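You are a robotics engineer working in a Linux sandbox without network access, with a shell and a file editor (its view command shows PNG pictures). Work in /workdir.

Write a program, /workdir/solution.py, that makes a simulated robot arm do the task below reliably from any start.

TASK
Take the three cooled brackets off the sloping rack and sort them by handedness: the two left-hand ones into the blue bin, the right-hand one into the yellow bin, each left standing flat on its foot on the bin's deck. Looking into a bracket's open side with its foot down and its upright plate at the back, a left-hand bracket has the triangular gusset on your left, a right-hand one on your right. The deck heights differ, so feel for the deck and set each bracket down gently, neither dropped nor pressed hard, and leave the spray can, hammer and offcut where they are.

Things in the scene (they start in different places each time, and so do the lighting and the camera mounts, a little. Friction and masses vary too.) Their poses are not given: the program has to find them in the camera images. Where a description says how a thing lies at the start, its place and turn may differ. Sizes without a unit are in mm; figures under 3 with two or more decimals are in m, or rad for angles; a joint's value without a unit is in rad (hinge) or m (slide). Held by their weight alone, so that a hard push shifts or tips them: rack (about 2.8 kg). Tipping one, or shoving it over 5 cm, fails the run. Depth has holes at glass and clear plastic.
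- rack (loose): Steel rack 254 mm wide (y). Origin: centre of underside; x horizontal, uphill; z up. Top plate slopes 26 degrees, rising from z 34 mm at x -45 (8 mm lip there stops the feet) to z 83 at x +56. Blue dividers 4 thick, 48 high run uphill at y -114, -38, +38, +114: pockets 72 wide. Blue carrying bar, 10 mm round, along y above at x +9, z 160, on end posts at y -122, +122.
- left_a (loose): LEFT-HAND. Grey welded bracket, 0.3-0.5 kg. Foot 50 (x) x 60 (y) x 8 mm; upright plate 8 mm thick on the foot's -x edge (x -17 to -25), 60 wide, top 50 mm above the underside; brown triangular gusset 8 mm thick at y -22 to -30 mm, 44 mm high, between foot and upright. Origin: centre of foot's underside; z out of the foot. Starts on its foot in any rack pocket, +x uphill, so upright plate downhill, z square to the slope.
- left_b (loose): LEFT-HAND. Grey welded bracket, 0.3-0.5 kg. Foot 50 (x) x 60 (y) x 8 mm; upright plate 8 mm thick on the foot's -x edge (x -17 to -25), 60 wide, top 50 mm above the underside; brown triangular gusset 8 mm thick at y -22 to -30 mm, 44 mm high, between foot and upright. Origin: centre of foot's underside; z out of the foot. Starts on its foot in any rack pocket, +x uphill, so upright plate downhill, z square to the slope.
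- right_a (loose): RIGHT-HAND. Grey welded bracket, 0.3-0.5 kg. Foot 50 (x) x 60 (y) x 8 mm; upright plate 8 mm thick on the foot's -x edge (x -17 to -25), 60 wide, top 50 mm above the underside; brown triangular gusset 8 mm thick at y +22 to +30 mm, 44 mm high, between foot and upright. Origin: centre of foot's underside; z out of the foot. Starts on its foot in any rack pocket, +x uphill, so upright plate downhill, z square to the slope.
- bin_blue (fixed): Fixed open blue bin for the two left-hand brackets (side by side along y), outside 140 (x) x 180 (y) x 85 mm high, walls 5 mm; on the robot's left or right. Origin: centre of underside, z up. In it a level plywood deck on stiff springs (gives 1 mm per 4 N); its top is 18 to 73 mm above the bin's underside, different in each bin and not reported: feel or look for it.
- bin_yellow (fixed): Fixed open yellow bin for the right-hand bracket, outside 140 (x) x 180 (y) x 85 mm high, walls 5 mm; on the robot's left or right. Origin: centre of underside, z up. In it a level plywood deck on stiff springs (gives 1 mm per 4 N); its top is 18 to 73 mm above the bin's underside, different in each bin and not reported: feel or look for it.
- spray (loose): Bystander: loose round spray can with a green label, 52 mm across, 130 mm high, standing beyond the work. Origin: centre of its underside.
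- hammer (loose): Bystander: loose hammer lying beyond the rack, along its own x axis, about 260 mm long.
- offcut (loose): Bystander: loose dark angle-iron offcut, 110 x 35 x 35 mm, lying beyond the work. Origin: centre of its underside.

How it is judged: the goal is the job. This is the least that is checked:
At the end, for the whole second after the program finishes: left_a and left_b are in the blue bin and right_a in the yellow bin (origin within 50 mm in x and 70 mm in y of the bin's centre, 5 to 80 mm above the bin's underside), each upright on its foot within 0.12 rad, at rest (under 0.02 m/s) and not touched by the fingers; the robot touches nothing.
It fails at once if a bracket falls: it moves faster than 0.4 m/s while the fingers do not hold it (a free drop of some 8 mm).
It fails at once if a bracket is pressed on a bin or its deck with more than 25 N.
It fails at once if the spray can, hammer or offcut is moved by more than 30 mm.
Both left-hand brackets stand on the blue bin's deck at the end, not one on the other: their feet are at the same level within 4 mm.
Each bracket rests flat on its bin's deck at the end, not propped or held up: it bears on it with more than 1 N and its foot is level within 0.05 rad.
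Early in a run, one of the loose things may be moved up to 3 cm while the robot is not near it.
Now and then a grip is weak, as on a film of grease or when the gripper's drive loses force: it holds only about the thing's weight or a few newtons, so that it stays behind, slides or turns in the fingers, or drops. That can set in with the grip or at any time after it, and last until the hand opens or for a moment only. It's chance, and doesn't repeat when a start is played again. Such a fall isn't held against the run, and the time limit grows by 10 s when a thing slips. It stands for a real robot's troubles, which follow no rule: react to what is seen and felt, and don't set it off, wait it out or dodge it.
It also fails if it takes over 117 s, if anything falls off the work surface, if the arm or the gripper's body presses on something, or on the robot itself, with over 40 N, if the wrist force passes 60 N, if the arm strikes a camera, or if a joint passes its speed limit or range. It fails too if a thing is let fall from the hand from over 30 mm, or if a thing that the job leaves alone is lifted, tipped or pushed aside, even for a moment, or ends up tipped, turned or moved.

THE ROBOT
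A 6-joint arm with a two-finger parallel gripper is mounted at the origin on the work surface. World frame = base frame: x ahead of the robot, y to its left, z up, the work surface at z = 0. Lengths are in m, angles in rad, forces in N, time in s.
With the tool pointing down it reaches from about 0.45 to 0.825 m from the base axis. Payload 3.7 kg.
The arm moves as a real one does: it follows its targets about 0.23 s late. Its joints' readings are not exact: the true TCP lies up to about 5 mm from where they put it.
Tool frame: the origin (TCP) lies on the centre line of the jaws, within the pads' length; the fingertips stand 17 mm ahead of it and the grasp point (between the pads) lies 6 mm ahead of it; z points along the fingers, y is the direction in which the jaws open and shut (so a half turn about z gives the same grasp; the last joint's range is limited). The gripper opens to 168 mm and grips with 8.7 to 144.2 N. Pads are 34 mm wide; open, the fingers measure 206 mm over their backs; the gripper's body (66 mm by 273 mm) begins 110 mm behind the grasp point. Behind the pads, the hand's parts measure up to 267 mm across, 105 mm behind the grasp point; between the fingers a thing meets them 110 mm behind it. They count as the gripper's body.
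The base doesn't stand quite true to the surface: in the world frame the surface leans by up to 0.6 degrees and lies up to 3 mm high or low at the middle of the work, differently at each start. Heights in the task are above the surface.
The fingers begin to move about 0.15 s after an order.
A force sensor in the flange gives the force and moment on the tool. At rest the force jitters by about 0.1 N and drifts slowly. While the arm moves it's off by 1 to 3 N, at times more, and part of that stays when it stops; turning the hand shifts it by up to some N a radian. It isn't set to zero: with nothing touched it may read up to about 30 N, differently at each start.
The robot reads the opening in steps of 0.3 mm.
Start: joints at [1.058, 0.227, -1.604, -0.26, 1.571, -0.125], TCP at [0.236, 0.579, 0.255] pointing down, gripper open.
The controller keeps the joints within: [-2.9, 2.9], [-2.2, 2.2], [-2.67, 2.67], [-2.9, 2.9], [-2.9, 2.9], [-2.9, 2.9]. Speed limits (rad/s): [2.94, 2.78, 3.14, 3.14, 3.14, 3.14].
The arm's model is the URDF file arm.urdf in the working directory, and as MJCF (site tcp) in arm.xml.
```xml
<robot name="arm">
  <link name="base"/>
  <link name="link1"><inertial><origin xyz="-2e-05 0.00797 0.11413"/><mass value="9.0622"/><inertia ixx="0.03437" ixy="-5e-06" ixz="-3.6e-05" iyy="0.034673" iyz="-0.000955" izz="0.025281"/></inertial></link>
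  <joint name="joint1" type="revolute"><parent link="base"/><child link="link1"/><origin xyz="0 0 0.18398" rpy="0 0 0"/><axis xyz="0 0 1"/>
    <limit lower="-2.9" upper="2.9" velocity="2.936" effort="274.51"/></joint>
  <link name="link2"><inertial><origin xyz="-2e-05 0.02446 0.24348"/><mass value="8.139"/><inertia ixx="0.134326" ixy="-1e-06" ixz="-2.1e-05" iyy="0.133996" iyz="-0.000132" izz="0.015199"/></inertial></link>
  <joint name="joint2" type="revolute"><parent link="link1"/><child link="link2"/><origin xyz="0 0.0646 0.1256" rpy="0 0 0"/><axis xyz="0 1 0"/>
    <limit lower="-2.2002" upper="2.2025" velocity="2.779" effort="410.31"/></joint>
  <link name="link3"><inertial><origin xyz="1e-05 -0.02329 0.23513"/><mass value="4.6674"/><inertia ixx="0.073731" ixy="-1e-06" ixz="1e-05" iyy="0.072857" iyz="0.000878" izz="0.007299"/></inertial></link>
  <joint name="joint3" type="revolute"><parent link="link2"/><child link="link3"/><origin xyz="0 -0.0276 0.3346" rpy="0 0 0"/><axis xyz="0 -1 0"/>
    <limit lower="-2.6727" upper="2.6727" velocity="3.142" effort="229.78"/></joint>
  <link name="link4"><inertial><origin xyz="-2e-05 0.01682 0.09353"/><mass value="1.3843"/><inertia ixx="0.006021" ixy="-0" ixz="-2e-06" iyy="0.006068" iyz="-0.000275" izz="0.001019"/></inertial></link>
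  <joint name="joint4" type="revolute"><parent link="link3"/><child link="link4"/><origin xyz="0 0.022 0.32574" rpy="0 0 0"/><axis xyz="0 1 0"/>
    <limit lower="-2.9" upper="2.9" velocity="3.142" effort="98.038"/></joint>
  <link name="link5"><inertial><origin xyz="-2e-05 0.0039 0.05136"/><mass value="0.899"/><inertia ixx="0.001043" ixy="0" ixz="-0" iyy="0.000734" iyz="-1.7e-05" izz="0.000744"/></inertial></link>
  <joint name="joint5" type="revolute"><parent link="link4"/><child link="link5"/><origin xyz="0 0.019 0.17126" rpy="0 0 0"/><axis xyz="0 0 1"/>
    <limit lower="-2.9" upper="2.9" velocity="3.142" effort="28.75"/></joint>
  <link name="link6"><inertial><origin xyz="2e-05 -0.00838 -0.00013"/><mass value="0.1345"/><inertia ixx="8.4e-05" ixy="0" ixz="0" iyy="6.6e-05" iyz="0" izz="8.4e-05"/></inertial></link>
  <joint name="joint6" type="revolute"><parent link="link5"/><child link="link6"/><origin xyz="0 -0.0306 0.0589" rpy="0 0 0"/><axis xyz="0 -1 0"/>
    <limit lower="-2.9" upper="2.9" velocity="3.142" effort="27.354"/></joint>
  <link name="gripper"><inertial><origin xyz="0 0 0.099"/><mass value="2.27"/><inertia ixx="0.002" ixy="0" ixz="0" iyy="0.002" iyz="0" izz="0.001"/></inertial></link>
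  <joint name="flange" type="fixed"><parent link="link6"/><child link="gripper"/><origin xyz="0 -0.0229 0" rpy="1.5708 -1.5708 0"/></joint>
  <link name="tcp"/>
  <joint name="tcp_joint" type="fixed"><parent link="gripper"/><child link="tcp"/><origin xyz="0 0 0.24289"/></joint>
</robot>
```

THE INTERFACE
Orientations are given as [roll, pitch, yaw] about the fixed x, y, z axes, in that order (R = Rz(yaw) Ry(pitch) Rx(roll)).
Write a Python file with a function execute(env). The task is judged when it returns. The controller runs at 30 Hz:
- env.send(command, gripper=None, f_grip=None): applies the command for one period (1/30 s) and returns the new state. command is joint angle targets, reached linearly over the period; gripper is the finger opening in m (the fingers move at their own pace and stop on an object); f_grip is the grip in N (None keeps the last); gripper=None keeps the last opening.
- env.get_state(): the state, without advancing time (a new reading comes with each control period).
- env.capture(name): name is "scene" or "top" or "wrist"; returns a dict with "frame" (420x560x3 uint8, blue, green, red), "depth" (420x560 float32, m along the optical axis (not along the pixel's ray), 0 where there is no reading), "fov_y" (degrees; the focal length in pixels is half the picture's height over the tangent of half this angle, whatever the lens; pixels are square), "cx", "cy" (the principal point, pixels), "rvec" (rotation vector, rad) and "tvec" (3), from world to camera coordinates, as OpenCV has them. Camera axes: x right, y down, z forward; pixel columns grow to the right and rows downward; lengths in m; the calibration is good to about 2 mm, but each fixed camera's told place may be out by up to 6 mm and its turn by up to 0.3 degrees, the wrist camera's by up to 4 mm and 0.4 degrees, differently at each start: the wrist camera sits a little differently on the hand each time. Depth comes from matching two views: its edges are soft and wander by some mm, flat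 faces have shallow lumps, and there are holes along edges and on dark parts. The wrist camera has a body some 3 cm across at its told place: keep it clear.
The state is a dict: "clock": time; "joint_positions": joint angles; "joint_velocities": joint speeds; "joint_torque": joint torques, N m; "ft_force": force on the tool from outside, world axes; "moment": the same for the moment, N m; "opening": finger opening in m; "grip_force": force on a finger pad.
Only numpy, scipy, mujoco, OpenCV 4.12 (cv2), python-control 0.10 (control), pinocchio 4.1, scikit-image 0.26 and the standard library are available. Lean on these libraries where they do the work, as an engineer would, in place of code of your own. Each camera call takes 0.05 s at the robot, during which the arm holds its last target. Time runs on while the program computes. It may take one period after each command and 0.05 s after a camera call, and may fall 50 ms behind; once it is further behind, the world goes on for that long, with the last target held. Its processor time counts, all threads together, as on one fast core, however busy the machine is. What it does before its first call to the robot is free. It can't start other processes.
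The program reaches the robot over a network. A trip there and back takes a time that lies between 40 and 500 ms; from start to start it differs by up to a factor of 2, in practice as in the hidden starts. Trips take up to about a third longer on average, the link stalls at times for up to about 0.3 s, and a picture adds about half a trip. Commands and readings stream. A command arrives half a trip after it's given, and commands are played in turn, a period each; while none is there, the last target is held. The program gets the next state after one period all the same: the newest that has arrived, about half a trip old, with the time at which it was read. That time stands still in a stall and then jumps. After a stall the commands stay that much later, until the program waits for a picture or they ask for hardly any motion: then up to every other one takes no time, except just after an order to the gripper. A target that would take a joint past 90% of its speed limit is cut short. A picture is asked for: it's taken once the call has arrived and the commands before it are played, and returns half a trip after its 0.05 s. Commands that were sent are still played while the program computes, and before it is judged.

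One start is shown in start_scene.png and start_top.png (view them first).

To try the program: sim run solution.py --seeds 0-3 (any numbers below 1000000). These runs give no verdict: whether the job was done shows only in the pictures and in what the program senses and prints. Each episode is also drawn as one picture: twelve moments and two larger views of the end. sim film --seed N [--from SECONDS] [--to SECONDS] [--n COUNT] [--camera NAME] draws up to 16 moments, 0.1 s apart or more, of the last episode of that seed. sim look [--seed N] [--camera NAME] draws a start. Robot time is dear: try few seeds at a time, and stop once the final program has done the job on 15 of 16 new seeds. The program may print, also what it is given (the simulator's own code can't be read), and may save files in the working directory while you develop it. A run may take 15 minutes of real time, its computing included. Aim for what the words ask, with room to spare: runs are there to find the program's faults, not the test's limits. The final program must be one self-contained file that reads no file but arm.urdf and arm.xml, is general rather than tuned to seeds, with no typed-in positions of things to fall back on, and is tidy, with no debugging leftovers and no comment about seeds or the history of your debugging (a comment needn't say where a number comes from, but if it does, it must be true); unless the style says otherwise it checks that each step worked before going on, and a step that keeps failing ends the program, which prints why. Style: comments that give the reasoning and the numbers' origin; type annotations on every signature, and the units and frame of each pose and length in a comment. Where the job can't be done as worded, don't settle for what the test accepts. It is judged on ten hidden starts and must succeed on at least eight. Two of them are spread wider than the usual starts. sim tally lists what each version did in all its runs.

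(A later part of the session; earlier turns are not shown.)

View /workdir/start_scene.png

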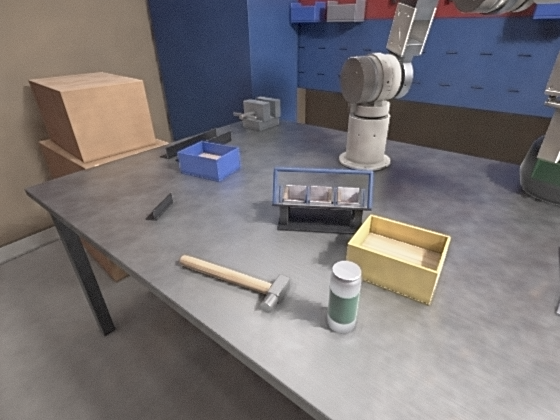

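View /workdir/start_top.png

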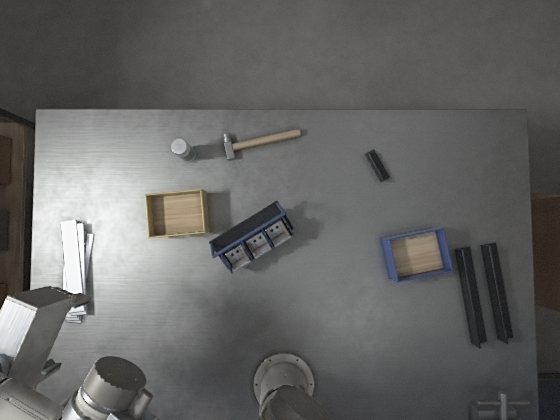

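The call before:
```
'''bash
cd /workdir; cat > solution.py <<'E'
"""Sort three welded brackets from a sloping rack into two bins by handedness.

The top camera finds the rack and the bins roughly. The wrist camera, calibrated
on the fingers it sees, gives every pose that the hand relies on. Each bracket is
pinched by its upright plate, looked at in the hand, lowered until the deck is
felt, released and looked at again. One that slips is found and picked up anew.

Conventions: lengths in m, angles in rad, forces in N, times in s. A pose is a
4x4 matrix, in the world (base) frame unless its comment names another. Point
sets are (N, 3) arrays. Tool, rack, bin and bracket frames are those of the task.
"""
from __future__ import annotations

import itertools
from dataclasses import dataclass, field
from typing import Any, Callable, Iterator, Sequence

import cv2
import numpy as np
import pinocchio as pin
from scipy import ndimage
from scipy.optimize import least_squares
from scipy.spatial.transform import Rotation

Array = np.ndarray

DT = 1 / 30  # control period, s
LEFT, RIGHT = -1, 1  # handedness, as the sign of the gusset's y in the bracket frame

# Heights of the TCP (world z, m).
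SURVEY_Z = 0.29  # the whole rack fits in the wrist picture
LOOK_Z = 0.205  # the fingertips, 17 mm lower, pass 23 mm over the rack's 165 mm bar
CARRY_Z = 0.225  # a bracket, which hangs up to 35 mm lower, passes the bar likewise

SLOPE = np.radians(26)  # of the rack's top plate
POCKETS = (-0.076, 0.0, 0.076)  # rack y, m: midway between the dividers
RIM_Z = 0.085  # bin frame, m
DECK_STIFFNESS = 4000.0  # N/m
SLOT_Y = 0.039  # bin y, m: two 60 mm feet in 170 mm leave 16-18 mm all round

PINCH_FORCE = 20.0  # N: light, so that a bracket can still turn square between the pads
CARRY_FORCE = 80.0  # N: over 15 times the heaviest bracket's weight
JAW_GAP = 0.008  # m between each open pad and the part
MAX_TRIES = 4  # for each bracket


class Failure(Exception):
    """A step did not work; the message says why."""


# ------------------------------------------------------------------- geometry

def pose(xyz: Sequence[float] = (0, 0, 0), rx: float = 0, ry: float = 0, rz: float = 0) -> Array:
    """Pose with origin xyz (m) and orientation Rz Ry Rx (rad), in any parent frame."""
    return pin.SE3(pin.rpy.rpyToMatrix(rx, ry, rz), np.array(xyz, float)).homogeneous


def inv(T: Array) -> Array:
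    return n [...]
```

                return q if inside and np.hypot(*self.wrist(q)[:2]) > 0.15 else None
            jacobian = pin.computeFrameJacobian(self.model, self.data, q, self.tcp)
            step = np.linalg.solve(jacobian.T @ jacobian + 1e-6 * np.eye(6), jacobian.T @ error)
            q += step / max(1.0, np.abs(step).max() / 0.5)
        return None

    def reaches(self, tools: Sequence[Array]) -> bool:
        """Whether the tool can pass through these poses, with room for the way between."""
        previous = None
        for tool in tools:
            q = self.solve(tool, previous, margin=0.02)
            if q is None or (previous is not None and abs(q[5] - previous[5]) > 2):
                return False
            previous = q
        return True


class Arm:
    """Streams smooth motions and keeps the newest state."""
    JOINT_SPEED = 1.3  # rad/s, under half of every joint's limit
    RAMP = np.hanning(15)[1:-1] / np.hanning(15).sum()  # rounds starts and corners over 0.43 s

    def __init__(self, env: Any, kinematics: Kinematics) -> None:
        self.env, self.kin = env, kinematics
        self.state = env.get_state()
        self.q = np.array(self.state["joint_positions"], float)  # the last target, rad
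        self.opening = float(self.state["opening"])  # the last order to the fingers, m
        self.force = PINCH_FORCE

    @property
    def target(self) -> Array:
        """The tool pose last commanded."""
        return self.kin.forward(self.q)

    @property
    def tool(self) -> Array:
        """The tool pose last read."""
        return self.kin.forward(np.array(self.state["joint_positions"], float))

    def step(self, q: Array) -> None:
        self.q = q
        self.state = self.env.send(q, gripper=self.opening, f_grip=self.force)

    def wait(self, done: Callable[[], bool], limit: float) -> bool:
        """Hold still until done() or for `limit` (s); whether it came true."""
        for _ in range(round(limit / DT)):
            if done():
                return True
            self.step(self.q)
        return done()

    def pause(self, seconds: float) -> None:
        self.wait(lambda: False, seconds)

    def settle(self) -> None:
        """Wait until the readings show the tool within 0.7 mm of its target."""
        goal = self.target[:3, 3]
        self.wait(lambda: np.linalg.norm(self.tool[:3, 3] - goal) < 0.0007, 1.3)

    def mean_force(self) -> Array:
        """The wrist force (N, world axes), averaged over five periods."""
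        readings = []
        for _ in range(5):
            self.step(self.q)
            readings.append(self.state["ft_force"])
        return np.mean(readings, axis=0)

    def follow(self, legs: Sequence[tuple[Array, float]],
               stop: Callable[[], bool] = lambda: False) -> bool:
        """Move straight through (tool pose, speed in m/s) legs; False if stop() cut it short."""
        path, times, start = [self.q], [0.0], self.target
        for goal, speed in legs:
            length = np.linalg.norm(goal[:3, 3] - start[:3, 3])
            turn = np.linalg.norm(pin.log3(start[:3, :3].T @ goal[:3, :3]))
            count = int(max(length / 0.01, turn / 0.05)) + 1
            for i in range(1, count + 1):
                q = self.kin.solve(blend(start, goal, i / count), path[-1])
                if q is None or np.abs(q - path[-1]).max() > 0.5:
                    raise Failure("a motion leaves the arm's reach")
                times.append(times[-1] + max(length / count / speed, 1e-4,
                                             np.abs(q - path[-1]).max() / self.JOINT_SPEED))
                path.append(q)
            start = goal
        ticks = np.arange(1 - len(self.RAMP), times[-1] / DT + len(self.RAMP)) * DT
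        targets = [np.convolve(np.interp(ticks, times, joint), self.RAMP, "valid")
                   for joint in np.array(path).T]
        for q in np.array(targets).T:
            if stop():
                return False
            self.step(q)
        return True

    def swing(self, goal: Array, speed: float) -> list[tuple[Array, float]]:
        """Legs at `speed` (m/s) for a long move to a tool pose, to be made above everything.

        They follow the joint-space line, which passes round the base and turns the
        last joint the way its range allows, but at an evenly changing height.
        """
        end = self.kin.solve(goal)
        if end is None:
            raise Failure("a place is out of the arm's reach")
        z = self.target[2, 3]
        return [(at_height(self.kin.forward(self.q + s * (end - self.q)), z + s * (goal[2, 3] - z)), speed)
                for s in np.linspace(0, 1, 9)[1:]]

    def bumped(self, limit: float) -> Callable[[], bool]:
        """A test for the wrist force having changed by `limit` (N) from what it is now."""
        before = np.array(self.state["ft_force"])
        return lambda: bool(np.linalg.norm(self.state["ft_force"] - before) > limit)

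    def holds(self) -> bool:
        """Whether the shut fingers stand apart by more than half a plate's thickness."""
        return self.state["opening"] > 0.004


class WristCamera:
    """Wrist pictures, corrected so that the fingers appear where they really are."""
    # Tool frame, m: a finger's side face and the shoulder behind its pad, as
    # this camera showed them on average over differently mounted starts.
    FINGER_SIDE_X, PAD_SHOULDER_Z = 0.0155, -0.0452

    def __init__(self, arm: Arm) -> None:
        """Calibrates; the arm must be at rest with nothing between its open fingers."""
        self.arm = arm
        view, tool = View(arm.env.capture("wrist")), arm.tool
        x, y, z = apply(inv(tool), view.points).T
        half = arm.state["opening"] / 2
        pad = (z > -0.035) & (z < 0)
        dy = np.mean([np.median(y[pad & (np.abs(x) < 0.009) & (np.abs(side * y - half) < 0.008)])
                      for side in (-1, 1)])
        out = np.abs(y - dy) - half  # distance behind a pad's face
        dx = np.median(x[pad & (out > 0.003) & (out < 0.015) & (np.abs(x - 0.017) < 0.009)])
        dz = np.median(z[(out > 0.002) & (out < 0.006) & (np.abs(x - dx + 0.014) < 0.008)
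                         & (np.abs(z - self.PAD_SHOULDER_Z) < 0.010)])
        error = np.array([dx - self.FINGER_SIDE_X, dy, dz - self.PAD_SHOULDER_Z])
        if not np.linalg.norm(error) < 0.010:
            raise Failure("the wrist camera does not show the fingers where they belong")
        told = inv(tool) @ view.camera
        self.mount = moved(told, -error)  # the camera's pose in the tool frame
        self.correction = inv(told) @ self.mount

    def look(self) -> tuple[View, Array]:
        """A view without the hand's own points, and the tool pose it was taken at."""
        self.arm.pause(0.3)  # the arm is 0.23 s behind its targets
        view = View(self.arm.env.capture("wrist"), self.correction)
        self.arm.step(self.arm.q)
        tool = view.camera @ inv(self.mount)
        x, y, z = apply(inv(tool), view.points).T
        out = np.abs(y) - self.arm.state["opening"] / 2
        fingers = (np.abs(x) < 0.021) & (out > -0.001) & (out < 0.024) & (z < 0.021)
        view.sharp &= ~fingers & (z > -0.045)
        return view, tool


# --------------------------------------------------------------------- grasps

@dataclass
class Grasp:
    """A way to take a bracket. All in the bracket frame."""
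    tool: Array  # tool pose while the fingers close
    opening: float  # m, on the way in
    width: float  # m, once the part sits square between the pads
    rock: float  # rad about y that the bracket must turn to sit square
    pinch: Array  # the middle of the gripped patch, m
    cost: float

    @property
    def held(self) -> Array:
        """The bracket's pose in the tool frame once it sits square."""
        return inv(self.tool) @ about(self.pinch, pose(ry=self.rock))


def make_grasp(shape: BracketShape, gripped: Array, turn: Array, tip: Array,
               rock: float, cost: float) -> Grasp | None:
    """A grasp with tool orientation `turn` and the fingertips at `tip` (m), if it is sound.

    `gripped` marks the solid points that the pads may touch. The hand is then leant
    by `rock` (rad) against the part. All in the bracket frame.
    """
    square = pose(tip) @ turn @ pose((0, 0, -0.017))

    def between_pads(tool: Array) -> Array:
        local = apply(inv(tool), shape.solid[gripped])
        return local[(np.abs(local[:, 0]) < 0.017) & (local[:, 2] < 0.017)]

    patch = between_pads(square)
    if len(patch) < 400:  # a patch of about 3 cm^2 on an 8 mm plate
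        return None
    pinch = apply(square, patch.mean(axis=0) * (1, 0, 1))
    tool = about(pinch, pose(ry=rock)) @ square
    span = between_pads(tool)[:, 1]
    tool = tool @ pose((0, (span.max() + span.min()) / 2, 0))
    grasp = Grasp(tool, np.ptp(span) + 2 * JAW_GAP, np.ptp(patch[:, 1]), rock, pinch, cost)
    others = apply(inv(tool), shape.solid[~gripped])
    room = min(distance(finger_boxes(opening), others).min(initial=0.008)
               for opening in (grasp.opening, np.ptp(span)))
    # Less than 8 mm to the gusset or foot, or less than 10 cm^2 of grip, is second best.
    grasp.cost += 40 * (0.008 - room) + 0.3 * max(0, 1 - len(patch) / 1300)
    return grasp if room > 0.0035 else None


def list_grasps(hand: int) -> list[list[Grasp]]:
    """All grasps of a bracket, in groups of one tool orientation, the best first.

    The plate pinch is the usual one. Square to the rack's slope it is out of reach
    when the rack is near the base, so it also comes with the hand more upright,
    the bracket rocking square as it lifts. The grasps that come in aslant, on the
    plate or across the whole width, right a bracket that lies on its side or back.
    """
    shape = SHAPES[hand]
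    on_plate = PLATE.distance(shape.solid) < 1e-4
    groups = []
    for slant in np.radians((0, -10, 10, -20, 20, -32, 32, -45, 45, -55, 55)):
        turn = pose(rx=slant) @ hand_down((0, 0, 0), np.pi / 2)
        for rock in np.radians((0, 5, 10, 14, 18, 22, 26) if abs(slant) < 0.4 else (0,)):
            groups.append([make_grasp(shape, on_plate, turn, np.array([-0.021, y, z]), rock,
                                      rock + 1.5 * abs(slant))
                           for y in -hand * np.array([-0.008, -0.002, 0.004, 0.010, 0.016])
                           for z in (0.017, 0.021, 0.025, 0.030)])
    for slant in np.radians((0, 25, 35, 45, 55)):
        turn = pose(ry=slant) @ hand_down((0, 0, 0), 0)
        groups.append([make_grasp(shape, np.ones_like(on_plate), turn, np.array([x, 0, z]), 0,
                                  0.8 + slant + 5 * (x + z))
                       for x in (-0.012, -0.006, 0) for z in (0.014, 0.020)])
    groups = [sorted(filter(None, group), key=lambda g: g.cost) for group in groups if any(group)]
    # A half turn of the hand gives the same grasp with the camera on the other side.
    groups += [[Grasp(g.tool @ pose(rz=np.pi), g.opening, g.width, g.rock, g.pinch, g.cost + 0.03)
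                for g in group] for group in groups]
    return sorted(groups, key=lambda group: group[0].cost)


GRASPS = {hand: list_grasps(hand) for hand in (LEFT, RIGHT)}


def clearance(tool: Array, opening: float, obstacles: Array) -> float:
    """Least distance (m) from the hand at a tool pose and opening (m) to world points (m)."""
    return float(distance(hand_boxes(opening), apply(inv(tool), obstacles)).min(initial=1.0))


# -------------------------------------------------------------------- the job

class Job:
    """What is known of the scene, and the steps of the work."""

    def __init__(self, env: Any) -> None:
        self.kin = Kinematics()
        self.arm = Arm(env, self.kin)
        top = View(env.capture("top"))
        self.camera = WristCamera(self.arm)
        self.first_heights = HeightMap(top)
        self.rack = self.first_heights.match(rack_template, 0.14, [])
        self.bins = find_bins(top, self.first_heights, self.rack)
        self.brackets: list[Bracket] = []
        # Whatever else stands on the surface, as world points (m).
        others = top.points[top.sharp & (top.points[:, 2] > 0.025) & (top.points[:, 2] < 0.19)]
        for place in (self.rack, *(b.pose for b in self.bins.values())):
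            others = others[Box((-0.09, -0.145, 0), (0.09, 0.145, 0.2)).distance(apply(inv(place), others)) > 0]
        self.bystanders = others

    def say(self, text: str) -> None:
        print(f"[{self.arm.state['clock']:5.1f} s] {text}")

    # ---- looking

    def look_at(self, point: Array, z: float, heading: float) -> tuple[View, Array]:
        """Look down on a world point (m) from TCP height z (m), the camera at `heading` (rad).

        The camera sits 85 mm to that side of the tool, and the hand stays well
        over to the other so that the fingers do not hide the point.
        """
        arm = self.arm
        for turn, aside in itertools.product((0, 0.5, -0.5, 1.0, -1.0, np.pi), (0.065, 0.04)):
            goal = hand_down((point[0], point[1], z), heading + turn) @ pose((-aside, 0, 0))
            if self.kin.reaches([goal]):
                if arm.target[2, 3] < LOOK_Z - 0.001:
                    arm.follow([(at_height(arm.target, LOOK_Z), 0.2)])
                arm.follow(arm.swing(goal, 0.45))
                return self.camera.look()
        raise Failure("cannot bring the wrist camera over the place")

    def refit_rack(self, view: View, spread: float) -> bool:
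        """Refit the rack, which may be up to `spread` (m) from where it was thought to be."""
        points = view.near(self.rack[:3, 3], 0.16 + spread)
        points = points[points[:, 2] > 0.02]
        local = apply(inv(self.rack), points)
        keep = (np.abs(local[:, 0]) < 0.07 + spread) & (np.abs(local[:, 1]) < 0.13 + spread)
        for b in self.bins.values():
            keep &= Box((-0.075, -0.095, 0), (0.075, 0.095, 0.1)).distance(apply(inv(b.pose), points)) > 0
        points, guess = points[keep], self.rack
        bar = points[points[:, 2] > 0.148]
        if spread > 0.02 and len(bar) > 200:
            # Nothing else is as high as the bar; its two ends fix the rack's place.
            axis = np.linalg.svd(bar[:, :2] - bar[:, :2].mean(axis=0), full_matrices=False)[2][0]
            axis *= np.sign(axis @ guess[:2, 1])
            turned = pose(rz=np.arctan2(-axis[0], axis[1]))
            x, y, _ = apply(inv(turned), bar).T
            ends = np.percentile(y, (0.5, 99.5))
            middle = ends.mean() if np.ptp(ends) > 0.235 else (inv(turned) @ guess)[1, 3]
            guess = turned @ pose((np.median(x) - 0.009, middle, 0))
        fitted, share = fit_boxes(RACK_BOXES, points, guess, (0.004, 0.0015))
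        if share > 0.25:  # the brackets, which are not in the model, take up to half
            self.rack = fitted
        return share > 0.25

    def refit_bin(self, view: View, b: Bin) -> bool:
        """Refit a bin to its walls and measure the height of its deck."""
        points = view.near(b.pose[:3, 3], 0.14)
        local = apply(inv(b.pose), points)
        inner = local[(np.abs(local[:, 0]) < 0.05) & (np.abs(local[:, 1]) < 0.07) & (local[:, 2] < RIM_Z)]
        if len(inner) < 500:
            return False
        # The deck is the lowest large surface inside.
        rough = np.percentile(inner[:, 2], 15)
        deck = b.pose[2, 3] + np.median(inner[np.abs(inner[:, 2] - rough) < 0.003, 2])  # world z
        walls = (distance(BIN_BOXES, local) < 0.018) & (points[:, 2] > deck + 0.005)
        fitted, share = fit_boxes(BIN_BOXES, points[walls], b.pose, (0.008, 0.002))
        if share > 0.5:
            b.pose, b.deck = fitted, deck - fitted[2, 3]
        return share > 0.5

    def loose_points(self, view: View, centre: Array, radius: float, wanted: Bracket | None) -> Array:
        """World points (m) within `radius` (m) of `centre` that are nothing known but `wanted`."""
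        points = view.near(centre, radius)
        points = points[over_table(view, points) > 0.004]
        local = apply(inv(self.rack), points)
        under_ramp = Box((-0.050, -0.130, 0), (0.060, 0.130, 0.09)).distance(local) < 0
        under_ramp &= apply(inv(RAMP), local)[:, 2] < 0
        points = points[(distance(RACK_BOXES, local) > 0.0035) & ~under_ramp]
        for b in self.bins.values():
            if np.linalg.norm(b.pose[:2, 3] - centre[:2]) < radius + 0.12:
                filled = BIN_BOXES + [Box((-0.07, -0.09, 0), (0.07, 0.09, b.deck))]
                points = points[distance(filled, apply(inv(b.pose), points)) > 0.0035]
        for other in self.brackets:
            if other is not wanted:
                points = points[SHAPES[other.hand].distance(apply(inv(other.pose), points)) > 0.004]
        return points

    def fit_near(self, view: View, hand: int, guess: Array, wanted: Bracket | None) -> Fit:
        """Fit a bracket that is within a centimetre or so of the pose `guess`."""
        points = self.loose_points(view, apply(guess, MIDDLE), 0.07, wanted)
        points = points[ENVELOPE.distance(apply(inv(guess), points)) < 0.012]
        return fit_bracket(hand, view, points, [guess])

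    def survey(self) -> None:
        """Find the rack closely, and each bracket's pose and handedness."""
        for attempt in range(3):
            view, _ = self.look_at(self.rack[:3, 3], SURVEY_Z + 0.02 * attempt, yaw_of(self.rack) + np.pi / 2)
            if not self.refit_rack(view, 0.045):
                continue
            found = []
            for y in POCKETS:
                seat = self.rack @ RAMP @ pose((0.025, y, 0))
                fits = {hand: self.fit_near(view, hand, seat, None) for hand in (LEFT, RIGHT)}
                hand = max(fits, key=lambda h: fits[h].score)
                if fits[hand].good:
                    found.append(Bracket(hand, fits[hand].pose))
            if sorted(b.hand for b in found) == [LEFT, LEFT, RIGHT]:
                self.brackets = found
                return
        raise Failure("the rack does not show two left-hand brackets and one right-hand one")

    def search(self, bracket: Bracket, centre: Array, z: float) -> View | None:
        """Look for a bracket round a world point (m) from TCP height z (m); the view if found."""
        view, _ = self.look_at(centre, z, np.arctan2(centre[1], centre[0]) + np.pi / 2)
        if np.linalg.norm(centre[:2] - self.rack[:2, 3]) < 0.22:
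            self.refit_rack(view, 0.01)
        for b in self.bins.values():
            if np.linalg.norm(centre[:2] - b.pose[:2, 3]) < 0.2:
                self.refit_bin(view, b)
        for clump in clumps(self.loose_points(view, centre, 0.16, bracket)):
            if np.ptp(clump, axis=0).max() > 0.12:  # a bracket's diagonal is 93 mm
                continue
            middle = clump.mean(axis=0) - (0, 0, 0.008)  # the camera sees the upper side only
            fit = fit_bracket(bracket.hand, view, clump, [moved(T, middle) for T in ATTITUDES])
            if fit.good:
                bracket.pose = fit.pose
                return view
        return None

    def new_things(self) -> list[Array]:
        """World positions (m) where something stands that the first top picture lacks."""
        self.arm.follow(self.arm.swing(hand_down((0.25, 0.55, SURVEY_Z), np.pi * 0.8), 0.45))  # out of the picture
        self.arm.pause(0.3)
        heights = HeightMap(View(self.arm.env.capture("top")))
        risen = heights.grid - ndimage.maximum_filter(self.first_heights.grid, 3) > 0.012
        labels, count = ndimage.label(risen)
        spots = sorted((heights.xy[labels == i + 1] for i in range(count)), key=len, reverse=True)
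        places = [np.r_[spot.mean(axis=0), 0] for spot in spots if 8 < len(spot) < 250]
        return [p for p in places if all(not b.placed or np.linalg.norm(apply(b.pose, MIDDLE)[:2] - p[:2]) > 0.03
                                         for b in self.brackets)][:2]

    def locate(self, bracket: Bracket, lost: bool) -> View:
        """Measure a bracket's pose from close by; `lost` if it may be far from its last one."""
        centre = apply(bracket.pose, MIDDLE)
        if not lost:
            view, _ = self.look_at(centre, LOOK_Z, yaw_of(bracket.pose) + np.pi / 2)
            self.refit_rack(view, 0.01)
            fit = self.fit_near(view, bracket.hand, bracket.pose, bracket)
            if fit.good:
                bracket.pose = fit.pose
                return view

        def places() -> Iterator[Array]:
            yield centre
            yield from self.new_things()
            yield self.rack[:3, 3]

        for place in places():
            if self.search(bracket, place, SURVEY_Z):
                view = self.search(bracket, apply(bracket.pose, MIDDLE), LOOK_Z)
                if view:
                    return view
        raise Failure("cannot find the bracket")

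    # ---- planning

    def obstacles(self, centre: Array, wanted: Bracket) -> Array:
        """World points (m) of all things but `wanted` that a hand at `centre` (m) could meet."""
        points = np.vstack([self.bystanders, apply(self.rack, RACK_POINTS),
                            *(apply(b.pose, BIN_POINTS) for b in self.bins.values()),
                            *(apply(b.pose, SHAPES[b.hand].solid[::7]) for b in self.brackets if b is not wanted)])
        # Low things matter to the fingers only, high ones to the wide body too.
        reach = np.where(points[:, 2] > centre[2] + 0.02, 0.25, 0.11)
        return points[np.linalg.norm(points[:, :2] - centre[:2], axis=1) < reach]

    def wrist_clear(self, tool: Array) -> bool:
        """Whether a tool pose is in reach with joint 4's housing above the bins and the rack."""
        q = self.kin.solve(tool, margin=0.02)
        if q is None:
            return False
        wrist = self.kin.wrist(q)
        return wrist[2] > (0.23 if np.linalg.norm(wrist[:2] - self.rack[:2, 3]) < 0.22 else 0.15)

    def plan_place(self, bracket: Bracket, held: Array, width: float) -> Array | None:
        """The bracket's best pose on its deck, given its pose in the tool frame and grip width (m)."""
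        b = self.bins[bracket.hand]
        deck = b.deck if b.deck < RIM_Z else 0.018  # not yet measured: allow for the lowest
        obstacles = self.obstacles(apply(b.pose, np.array([0, 0, deck + 0.02])), bracket)
        # The first left-hand bracket leaves room for the second; the camera, which is
        # mostly on the +y side, then sees both.
        slots = (SLOT_Y, -SLOT_Y) if bracket.hand == LEFT else (0, SLOT_Y, -SLOT_Y)
        options = []
        for (rank, y), x, yaw in itertools.product(enumerate(slots), (0.005, -0.015, 0.020),
                                                   (0, np.pi, np.pi / 2, -np.pi / 2)):
            place = b.pose @ pose((x, y, deck), rz=yaw)
            tool = place @ inv(held)
            q = self.kin.solve(tool, margin=0.02)
            if q is not None:
                cost = 0.1 * rank + 5 * abs(x) + 0.3 * abs(np.sin(yaw)) + 0.1 * abs(q[5] - self.arm.q[5])
                options.append((cost, place, tool))
        column = Box(ENVELOPE.low, (0.025, 0.030, 0.3))  # what the bracket sweeps on its way down
        best, best_room = None, 0.004
        for _, place, tool in sorted(options, key=lambda option: option[0]):
            room = column.distance(apply(inv(place), obstacles)).min()
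            if room > best_room:
                room = min(room, clearance(tool, width + 2 * JAW_GAP, obstacles))
            if room > best_room and self.wrist_clear(tool) and self.kin.reaches(
                    [at_height(tool, CARRY_Z), tool, *self.way_out(tool)]):
                best, best_room = place, room
                if room > 0.010:
                    break
        return best

    @staticmethod
    def way_out(tool: Array) -> list[Array]:
        """Tool poses that draw the open fingers off the part at `tool` and rise above all things."""
        back = tool @ pose((0, 0, -0.045))  # the pads overlap the part by up to 35 mm
        return [back, upright_hand(back, LOOK_Z)]

    def lift_path(self, bracket: Bracket, grasp: Grasp) -> list[Array]:
        """Tool poses that take a gripped bracket off its support and up to carrying height."""
        tool, start = bracket.pose @ grasp.tool, apply(bracket.pose, grasp.pinch)
        # To rock square the bracket pivots on its foot's front edge; the hand follows.
        path = [moved(tool, apply(bracket.pose @ about((0.025, 0, 0), pose(ry=angle)), grasp.pinch) - start)
                for angle in (grasp.rock / 2, grasp.rock)]
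        local = apply(inv(self.rack), start)
        if abs(local[0]) < 0.09 and abs(local[1]) < 0.14 and local[2] > 0.045:
            # On the rack: off the slope, over the 8 mm lip, then up on the downhill side of the bar.
            normal = (self.rack @ RAMP)[:3, 2]
            away = moved(tool, -(0.012 + max(0, local[0] + 0.055)) * self.rack[:3, 0])
        else:
            normal, away = np.array([0, 0, 1.0]), tool
        path.append(moved(path[-1], 0.015 * normal))
        return path + [upright_hand(away, CARRY_Z) if tool[2, 2] < -0.85 else at_height(away, CARRY_Z)]

    def plan_grasp(self, bracket: Bracket, view: View) -> Grasp:
        """The best grasp that is in reach, clear of all else and lets the bracket be set down."""
        centre = apply(bracket.pose, MIDDLE)
        seen = view.near(centre, 0.07)
        seen = seen[ENVELOPE.distance(apply(inv(bracket.pose), seen)) > 0.005]
        obstacles = np.vstack([self.obstacles(centre, bracket), thin(seen, 1500)])
        for needed in (0.007, 0.003):  # clearance, m: a tight grasp only where there is no other
            for group in GRASPS[bracket.hand]:
                tool = bracket.pose @ group[0].tool
                if tool[2, 2] > -0.5 or not self.wrist_clear(tool):  # at most 60 degrees aslant
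                    continue
                for grasp in group:
                    tool = bracket.pose @ grasp.tool
                    if clearance(tool, grasp.opening, obstacles) < needed:
                        continue
                    if (self.kin.reaches([*self.way_out(tool)[::-1], tool, *self.lift_path(bracket, grasp)])
                            and self.plan_place(bracket, grasp.held, grasp.width) is not None):
                        return grasp
                    break  # the others of this orientation would fare alike
        raise Failure("no grasp of the bracket is within reach and clear of other things")

    # ---- handling

    def release(self, width: float) -> None:
        """Open the fingers from a grip `width` (m) and withdraw upwards."""
        arm = self.arm
        arm.opening, arm.force = width + 2 * JAW_GAP, PINCH_FORCE
        if not arm.wait(lambda: arm.state["opening"] > width + JAW_GAP, 2.5):
            raise Failure("the fingers do not open")
        back, above = self.way_out(arm.target)
        arm.follow([(back, 0.12), (above, 0.3)])

    def pick(self, bracket: Bracket, grasp: Grasp) -> bool:
        """Take a bracket and lift it to carrying height; whether the fingers closed on it."""
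        arm, tool = self.arm, bracket.pose @ grasp.tool
        back, above = self.way_out(tool)
        arm.opening, arm.force = grasp.opening, PINCH_FORCE
        arm.follow(arm.swing(above, 0.35))
        arm.wait(lambda: abs(arm.state["opening"] - grasp.opening) < 0.004, 2.0)
        arm.follow([(back, 0.2)])
        if not arm.follow([(tool, 0.06)], arm.bumped(12.0)):
            self.say("met something on the way in")
            arm.follow([(back, 0.12), (above, 0.2)])
            return False
        arm.pause(0.2)  # with the fingers' own 0.15 s, time for the arm to arrive
        arm.opening = 0.0
        arm.wait(lambda: arm.state["grip_force"] > PINCH_FORCE / 2 or not arm.holds(), 1.6)
        if not grasp.width - 0.004 < arm.state["opening"] < grasp.opening - JAW_GAP:
            self.say(f"the fingers stopped at {arm.state['opening'] * 1000:.0f} mm, not on the bracket")
            self.release(grasp.opening - 2 * JAW_GAP)
            return False
        *slow, top = self.lift_path(bracket, grasp)
        arm.follow([(T, 0.04) for T in slow])
        arm.force = CARRY_FORCE
        arm.follow([(top, 0.18)], lambda: not arm.holds())
        return True

    def see_held(self, bracket: Bracket, held: Array) -> tuple[View, Array | None]:
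        """A view, and the bracket's pose in the tool frame, which was `held`; None if unseen."""
        view, tool = self.camera.look()
        points = self.loose_points(view, tool[:3, 3], 0.09, bracket)
        points = points[np.linalg.norm(points - apply(tool @ held, MIDDLE), axis=1) < 0.075]
        fit = fit_bracket(bracket.hand, view, points, [tool @ held])
        if not fit.good:  # it may have slid along the pads or turned about the jaws' axis
            starts = [tool @ pose((0, 0, slide), ry=turn) @ held
                      for slide in (0, 0.012, 0.024) for turn in np.arange(-0.9, 1, 0.3)]
            fit = fit_bracket(bracket.hand, view, points, starts)
        return view, inv(tool) @ fit.pose if fit.good else None

    def feel_deck(self, depth: float) -> bool:
        """Lower the hand by up to `depth` (m) until the deck bears about the bracket's weight.

        The target never leads the last reading by more than 2.5 mm. However late
        the readings come, the force thus stays under 7 N + 2.5 mm x 4 N/mm = 17 N.
        """
        arm = self.arm
        arm.settle()
        free, start = arm.mean_force()[2], arm.target
        z, floor = start[2, 3], start[2, 3] - depth
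        for _ in range(round(10.0 / DT)):
            load, height = arm.state["ft_force"][2] - free, arm.tool[2, 3]
            if load > 7.0:  # well above the 3 N by which the sensor errs in motion
                # Ease off to 5 N, so that the deck neither throws nor drops it on release.
                arm.follow([(at_height(start, height + min(load - 5.0, 10.0) / DECK_STIFFNESS), 0.03)])
                return True
            if height < floor + 0.001 or not arm.holds():
                break
            z = min(z, max(z - 0.012 * DT, height - 0.0025, floor))
            q = self.kin.solve(at_height(start, z), arm.q)
            if q is None:
                break
            arm.step(q)
        return False

    def set_down(self, bracket: Bracket, grasp: Grasp) -> bool:
        """Carry the gripped bracket to its bin and stand it there; False if it left the hand."""
        arm, b, held = self.arm, self.bins[bracket.hand], grasp.held

        def dropped() -> bool:
            if arm.holds():
                bracket.pose = arm.tool @ held
            return not arm.holds()

        def plan() -> Array:
            place = self.plan_place(bracket, held, grasp.width)
            if place is None:
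                raise Failure(f"no way to stand the bracket in the {b.name} bin as it is held")
            return place

        for _ in range(MAX_TRIES):
            if dropped() or not arm.follow(arm.swing(at_height(plan() @ inv(held), CARRY_Z), 0.35), dropped):
                return False
            view, seen = self.see_held(bracket, held)
            if dropped():
                return False
            if not self.refit_bin(view, b) or seen is None:
                self.say("the bin or the bracket in the hand is not seen well")
                continue
            held = seen
            place = plan()
            tool = place @ inv(held)
            # Fast to 20 mm over the rim, then watchfully to 7 mm over the deck as seen.
            over_rim = moved(tool, (0, 0, RIM_Z + 0.020 - b.deck))
            if not arm.follow(arm.swing(at_height(tool, CARRY_Z), 0.3) + [(over_rim, 0.25)], dropped):
                return False
            bumped = arm.bumped(8.0)
            landed = (arm.follow([(moved(tool, (0, 0, 0.007)), 0.08)], lambda: bumped() or dropped())
                      and self.feel_deck(0.030))
            if dropped():
                return False
            if landed:
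                _, seen = self.see_held(bracket, held)
                held = held if seen is None else seen
                bracket.pose = arm.target @ held
                # Tilted by 0.06 rad, one edge of the foot has under 4 mm to settle.
                if tilt_of(bracket.pose) < 0.06 and abs(bracket.pose[2, 3] - place[2, 3]) < 0.006:
                    self.release(grasp.width)
                    return True
            self.say("the bracket did not land flat on the deck; lifting it again")
            arm.follow([(at_height(arm.target, CARRY_Z), 0.15)], dropped)
        raise Failure(f"the bracket will not land flat in the {b.name} bin")

    def stands_in_bin(self, bracket: Bracket) -> bool:
        """Whether it stands flat on its deck, off the walls, with room for one still to come."""
        b = self.bins[bracket.hand]
        local = inv(b.pose) @ bracket.pose
        x, y, z = local[:3, 3]
        last = all(o.placed for o in self.brackets if o is not bracket and o.hand == bracket.hand)
        nearest = (apply(local, FOOT.fill(1.0))[:, 1] * np.sign(y)).min()  # corner to centre line, m
        return (tilt_of(local) < 0.06 and abs(z - b.deck) < 0.004 and abs(x) < 0.045 and abs(y) < 0.065
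                and (last or nearest > 0))

    def sort_one(self, bracket: Bracket) -> None:
        """Bring one bracket into its bin, starting over wherever it is after a slip."""
        name = "left-hand" if bracket.hand == LEFT else "right-hand"
        lost = False
        for _ in range(MAX_TRIES):
            self.arm.opening = 0.036  # narrow, so that the fingers are ready and hide little
            view = self.locate(bracket, lost)
            bracket.placed = self.stands_in_bin(bracket)
            if not bracket.placed:
                grasp = self.plan_grasp(bracket, view)
                lost = self.pick(bracket, grasp)
                if not lost:
                    continue
                if not self.set_down(bracket, grasp):
                    self.say(f"the {name} bracket slipped out of the fingers")
                    continue
                fit = self.fit_near(self.camera.look()[0], bracket.hand, bracket.pose, bracket)
                if fit.good:
                    bracket.pose, lost = fit.pose, False
                    bracket.placed = self.stands_in_bin(bracket)
            if bracket.placed:
                self.say(f"a {name} bracket stands in the {self.bins[bracket.hand].name} bin")
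                return
            self.say(f"the {name} bracket is not seen standing as it should")
        raise Failure(f"a {name} bracket is not in its bin after {MAX_TRIES} tries")

    def run(self) -> None:
        self.survey()
        for bracket in self.brackets:
            self.sort_one(bracket)


def execute(env: Any) -> None:
    """Do the job; if a step keeps failing, stop and print why."""
    cv2.setNumThreads(1)  # processor time counts for all threads together
    try:
        Job(env).run()
        print("done: all three brackets are sorted")
    except Failure as failure:
        print(f"stopped: {failure}")
E
cat > dev/off.py <<'E'
import sys,time,glob,pickle;sys.path.insert(0,'.')
t=time.time();from solution import *;print('import',time.time()-t,[len(GRASPS[h]) for h in GRASPS])
import solution as S
np.set_printoptions(precision=4,suppress=True,linewidth=170)
cv2.setNumThreads(1)
def P(T):return f"{np.round(T[:3,3]*1e3,1)} rpy {np.round(np.degrees(pin.rpy.matrixToRpy(T[:3,:3])),1)}"
class Env:
    def __init__(s,d):s.d=d
    def get_state(s):return s.d['s']
    def capture(s,n):return s.d[n]
    def send(s,*a,**k):return s.d['s']
def overlay(view,hand,T,im,k=1,col=(0,255,0)):
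    def box(b):
        c=b.fill(1.);return [(p,q) for p in c for q in c if (abs(p-q)>1e-6).sum()==1]
    E=box(FOOT)+box(PLATE)+[(np.array([-.017,y*hand,.044]),np.array([.025,y*hand,.008])) for y in(.022,.03)]
    for e in E:
        l=apply(inv(view.camera)@T,np.array(e));u=((l[:,:2]/l[:,2:]*view.focal+view.centre+.5)*k).astype(int);cv2.line(im,tuple(u[0]),tuple(u[1]),col,1)
E
cat > dev/t.py <<'E'
exec(open('dev/off.py').read())
for g in GRASPS[LEFT][:22]:g=g[0];print(P(g.tool),round(g.opening,4),g.width,round(g.rock,2),round(g.cost,2),g.pinch)
for f in sorted(glob.glob('data/st_*'))+glob.glob('data/cap*'):
    d=pickle.load(open(f,'rb'));t=time.time();j=Job(Env(d));print(f,round(time.time()-t,2),P(j.rack),[P(b.pose) for b in j.bins.values()],len(j.bystanders))
e=pickle.load(open('data/e2.pkl','rb'));ims=[]
for i in range(3):
    d['wrist'],d['s']=e['w%d'%i];j.arm.state=d['s'];t=time.time();v,_=j.camera.look();print('look',time.time()-t)
    t=time.time();print(j.refit_rack(v,.045 if i==0 else .01),P(j.rack),time.time()-t)
    im=cv2.resize(v.frame,None,fx=3,fy=3,interpolation=cv2.INTER_CUBIC)
    for y in POCKETS:
        seat=j.rack@RAMP@pose((.025,y,0));t=time.time();F={h:j.fit_near(v,h,seat,None) for h in(LEFT,RIGHT)}
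        for h,f in F.items():print(y,h,P(inv(seat)@f.pose),np.array([f.area*1e4,f.stray,f.hollow,f.score*1e4]),f.good)
        h=max(F,key=lambda h:F[h].score);overlay(v,h,F[h].pose,im,3);print(time.time()-t)
        if F[h].good:
            t=time.time();g=j.plan_grasp(Bracket(h,F[h].pose),v);print('   grasp',P(g.tool),g.rock,time.time()-t)
    ims.append(im[:950,650:1200])
cv2.imwrite('m.png',np.hstack(ims))
E
OMP_NUM_THREADS=1 python3 dev/t.py
```

View /workdir/m.png

```text
import 10.098153114318848 [82, 82]
[-21.   4.  34.] rpy [180.  -0.  90.] 0.024 0.00800000000000001 0.0 0.0 [-0.021  0.004  0.034]
[-21.   4.  34.] rpy [-180.    0.  -90.] 0.024 0.00800000000000001 0.0 0.03 [-0.021  0.004  0.034]
[-20.8   4.   38. ] rpy [-175.    0.   90.] 0.0264 0.00800000000000001 0.09 0.09 [-0.021  0.004  0.036]
[-20.8   4.   38. ] rpy [175.   0. -90.] 0.0264 0.00800000000000001 0.09 0.12 [-0.021  0.004  0.036]
[-20.7  10.   38. ] rpy [-170.    0.   90.] 0.0287 0.00800000000000001 0.17 0.2 [-0.021  0.01   0.036]
[-20.7  10.   38. ] rpy [170.   0. -90.] 0.0287 0.00800000000000001 0.17 0.23 [-0.021  0.01   0.036]
[-21.    7.   37.7] rpy [180.  10.  90.] 0.024 0.00800000000000001 0.0 0.26 [-0.021   0.0071  0.036 ]
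[-21.    7.   37.7] rpy [180. -10.  90.] 0.024 0.00800000000000001 0.0 0.26 [-0.021   0.0069  0.036 ]
[-19.8   4.   41.8] rpy [-166.    0.   90.] 0.0301 0.00800000000000001 0.24 0.29 [-0.021  0.004  0.038]
[-21.    7.   37.7] rpy [-180.  -10.  -90.] 0.024 0.00800000000000001 0.0 0.29 [-0.021   0.0071  0.036 ]
[-21.    7.   37.7] rpy [-180.   10.  -90.] 0.024 0.00800000000000001 0.0 0.29 [-0.021   0.0069  0.036 ]
[-19.8   4.   41.8] rpy [166.   0. -90.] 0.0301 0.00800000000000001 0.24 0.32 [-0.021  0.004  0.038]
[-20.7   7.   37.7] rpy [-174.9  -10.    89.1] 0.0268 0.00800000000000001 0.09 0.37 [-0.021   0.0069  0.036 ]
[-20.7   7.   37.7] rpy [-174.9   10.    90.9] 0.0268 0.00800000000000001 0.09 0.37 [-0.021   0.0071  0.036 ]
[-18.8   4.   46.7] rpy [-162.    0.   90.] 0.0298 0.00800000000000001 0.31 0.4 [-0.021  0.004  0.04 ]
[-20.7   7.   37.7] rpy [174.9 -10.  -89.1] 0.0268 0.00800000000000001 0.09 0.4 [-0.021   0.0071  0.036 ]
[-20.7   7.   37.7] rpy [174.9  10.  -90.9] 0.0268 0.00800000000000001 0.09 0.4 [-0.021   0.0069  0.036 ]
[-18.8   4.   46.7] rpy [162.   0. -90.] 0.0298 0.00800000000000001 0.31 0.43 [-0.021  0.004  0.04 ]
[-18.    4.   46.3] rpy [-158.    0.   90.] 0.0317 0.00800000000000001 0.38 0.47 [-0.021  0.004  0.04 ]
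[-20.    7.   41.6] rpy [-169.8    9.8   91.8] 0.0287 0.00800000000000001 0.17 0.48 [-0.021   0.0068  0.0379]
[-20.    7.   41.6] rpy [-169.8   -9.8   88.2] 0.0287 0.00800000000000001 0.17 0.48 [-0.021   0.0072  0.0379]
[-18.    4.   46.3] rpy [158.   0. -90.] 0.0317 0.00800000000000001 0.38 0.5 [-0.021  0.004  0.04 ]
data/st_11411.pkl 2.17 [535. 120.   0.] rpy [ 0. -0. 18.] ['[ 605. -295.    0.] rpy [ 0.  0. -6.]', '[460. 380.   0.] rpy [ 0. -0.  0.]'] 3017
data/st_19247.pkl 2.17 [590. -40.   0.] rpy [  0.   0. -36.] ['[400. 425.   0.] rpy [ 0.  0. -6.]', '[ 420. -355.    0.] rpy [ 0.  0. -6.]'] 3183
data/st_21139.pkl 2.32 [560. -80.   0.] rpy [ 0. -0.  0.] ['[530. 285.   0.] rpy [ 0. -0.  6.]', '[ 370. -255.    0.] rpy [  0.   0. -12.]'] 2582
data/st_53732.pkl 2.38 [470.  45.   0.] rpy [ 0.  0. -6.] ['[ 595. -345.    0.] rpy [ 0. -0.  6.]', '[350. 305.   0.] rpy [ 0.  0. -6.]'] 3773
data/st_62185.pkl 2.46 [615. -40.   0.] rpy [ 0. -0. 18.] ['[ 545. -395.    0.] rpy [ 0. -0.  0.]', '[490. 395.   0.] rpy [ 0. -0.  0.]'] 3174
data/st_68440.pkl 2.25 [495.  -5.   0.] rpy [  0.   0. -24.] ['[ 520. -325.    0.] rpy [  0.   0. -12.]', '[480. 425.   0.] rpy [  0.   0. -12.]'] 4544
data/st_7204.pkl 2.2 [525. -15.   0.] rpy [ 0. -0.  0.] ['[510. 325.   0.] rpy [ 0.  0. -6.]', '[ 370. -285.    0.] rpy [ 0.  0. -6.]'] 5623
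data/st_75251.pkl 2.08 [620. -45.   0.] rpy [ 0.  0. -6.] ['[ 375. -350.    0.] rpy [ 0. -0.  6.]', '[595. 385.   0.] rpy [ 0.  0. -6.]'] 3579
data/st_76286.pkl 2.41 [ 655. -115.    0.] rpy [  0.   0. -24.] ['[425. 270.   0.] rpy [ 0. -0.  0.]', '[ 410. -380.    0.] rpy [ 0. -0.  6.]'] 5586
data/st_98551.pkl 2.0 [ 510. -105.    0.] rpy [ 0. -0.  0.] ['[ 425. -405.    0.] rpy [ 0.  0. -6.]', '[385. 405.   0.] rpy [ 0. -0.  0.]'] 2986
data/cap_383.pkl 2.23 [510.  20.   0.] rpy [  0.   0. -30.] ['[ 570. -395.    0.] rpy [ 0. -0.  6.]', '[430. 325.   0.] rpy [  0.   0. -12.]'] 4130
look 0.10944247245788574
True [500.4  29.   13.8] rpy [  0.    0.  -26.3] 0.23148846626281738
-0.076 -1 [-0.5 17.9  7.4] rpy [77.7 -2.5 -1.8] [ 9.6807  0.1084  0.235  -1.5105] False
-0.076 1 [-0.2 19.5  6.7] rpy [85.  -1.4 -2.7] [ 8.57    0.212   0.3083 -3.6579] False
0.13390135765075684
0.0 -1 [-0.6 -3.2 -4.5] rpy [23.3 -0.8 -1.2] [8.8188 0.2596 0.1833 0.5441] False
0.0 1 [ -0.8 -15.8 -10.1] rpy [ 3.  -0.7 -1.5] [11.6651  0.047   0.0183 10.0981] True
0.13657069206237793
Traceback (most recent call last):
  File "/workdir/dev/t.py", line 15, in <module>
    t=time.time();g=j.plan_grasp(Bracket(h,F[h].pose),v);print('   grasp',P(g.tool),g.rock,time.time()-t)
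                    ~~~~~~~~~~~~^^^^^^^^^^^^^^^^^^^^^^^^
  File "/workdir/solution.py", line 1017, in plan_grasp
    raise Failure("no grasp of the bracket is within reach and clear of other things")
solution.Failure: no grasp of the bracket is within reach and clear of other things
```

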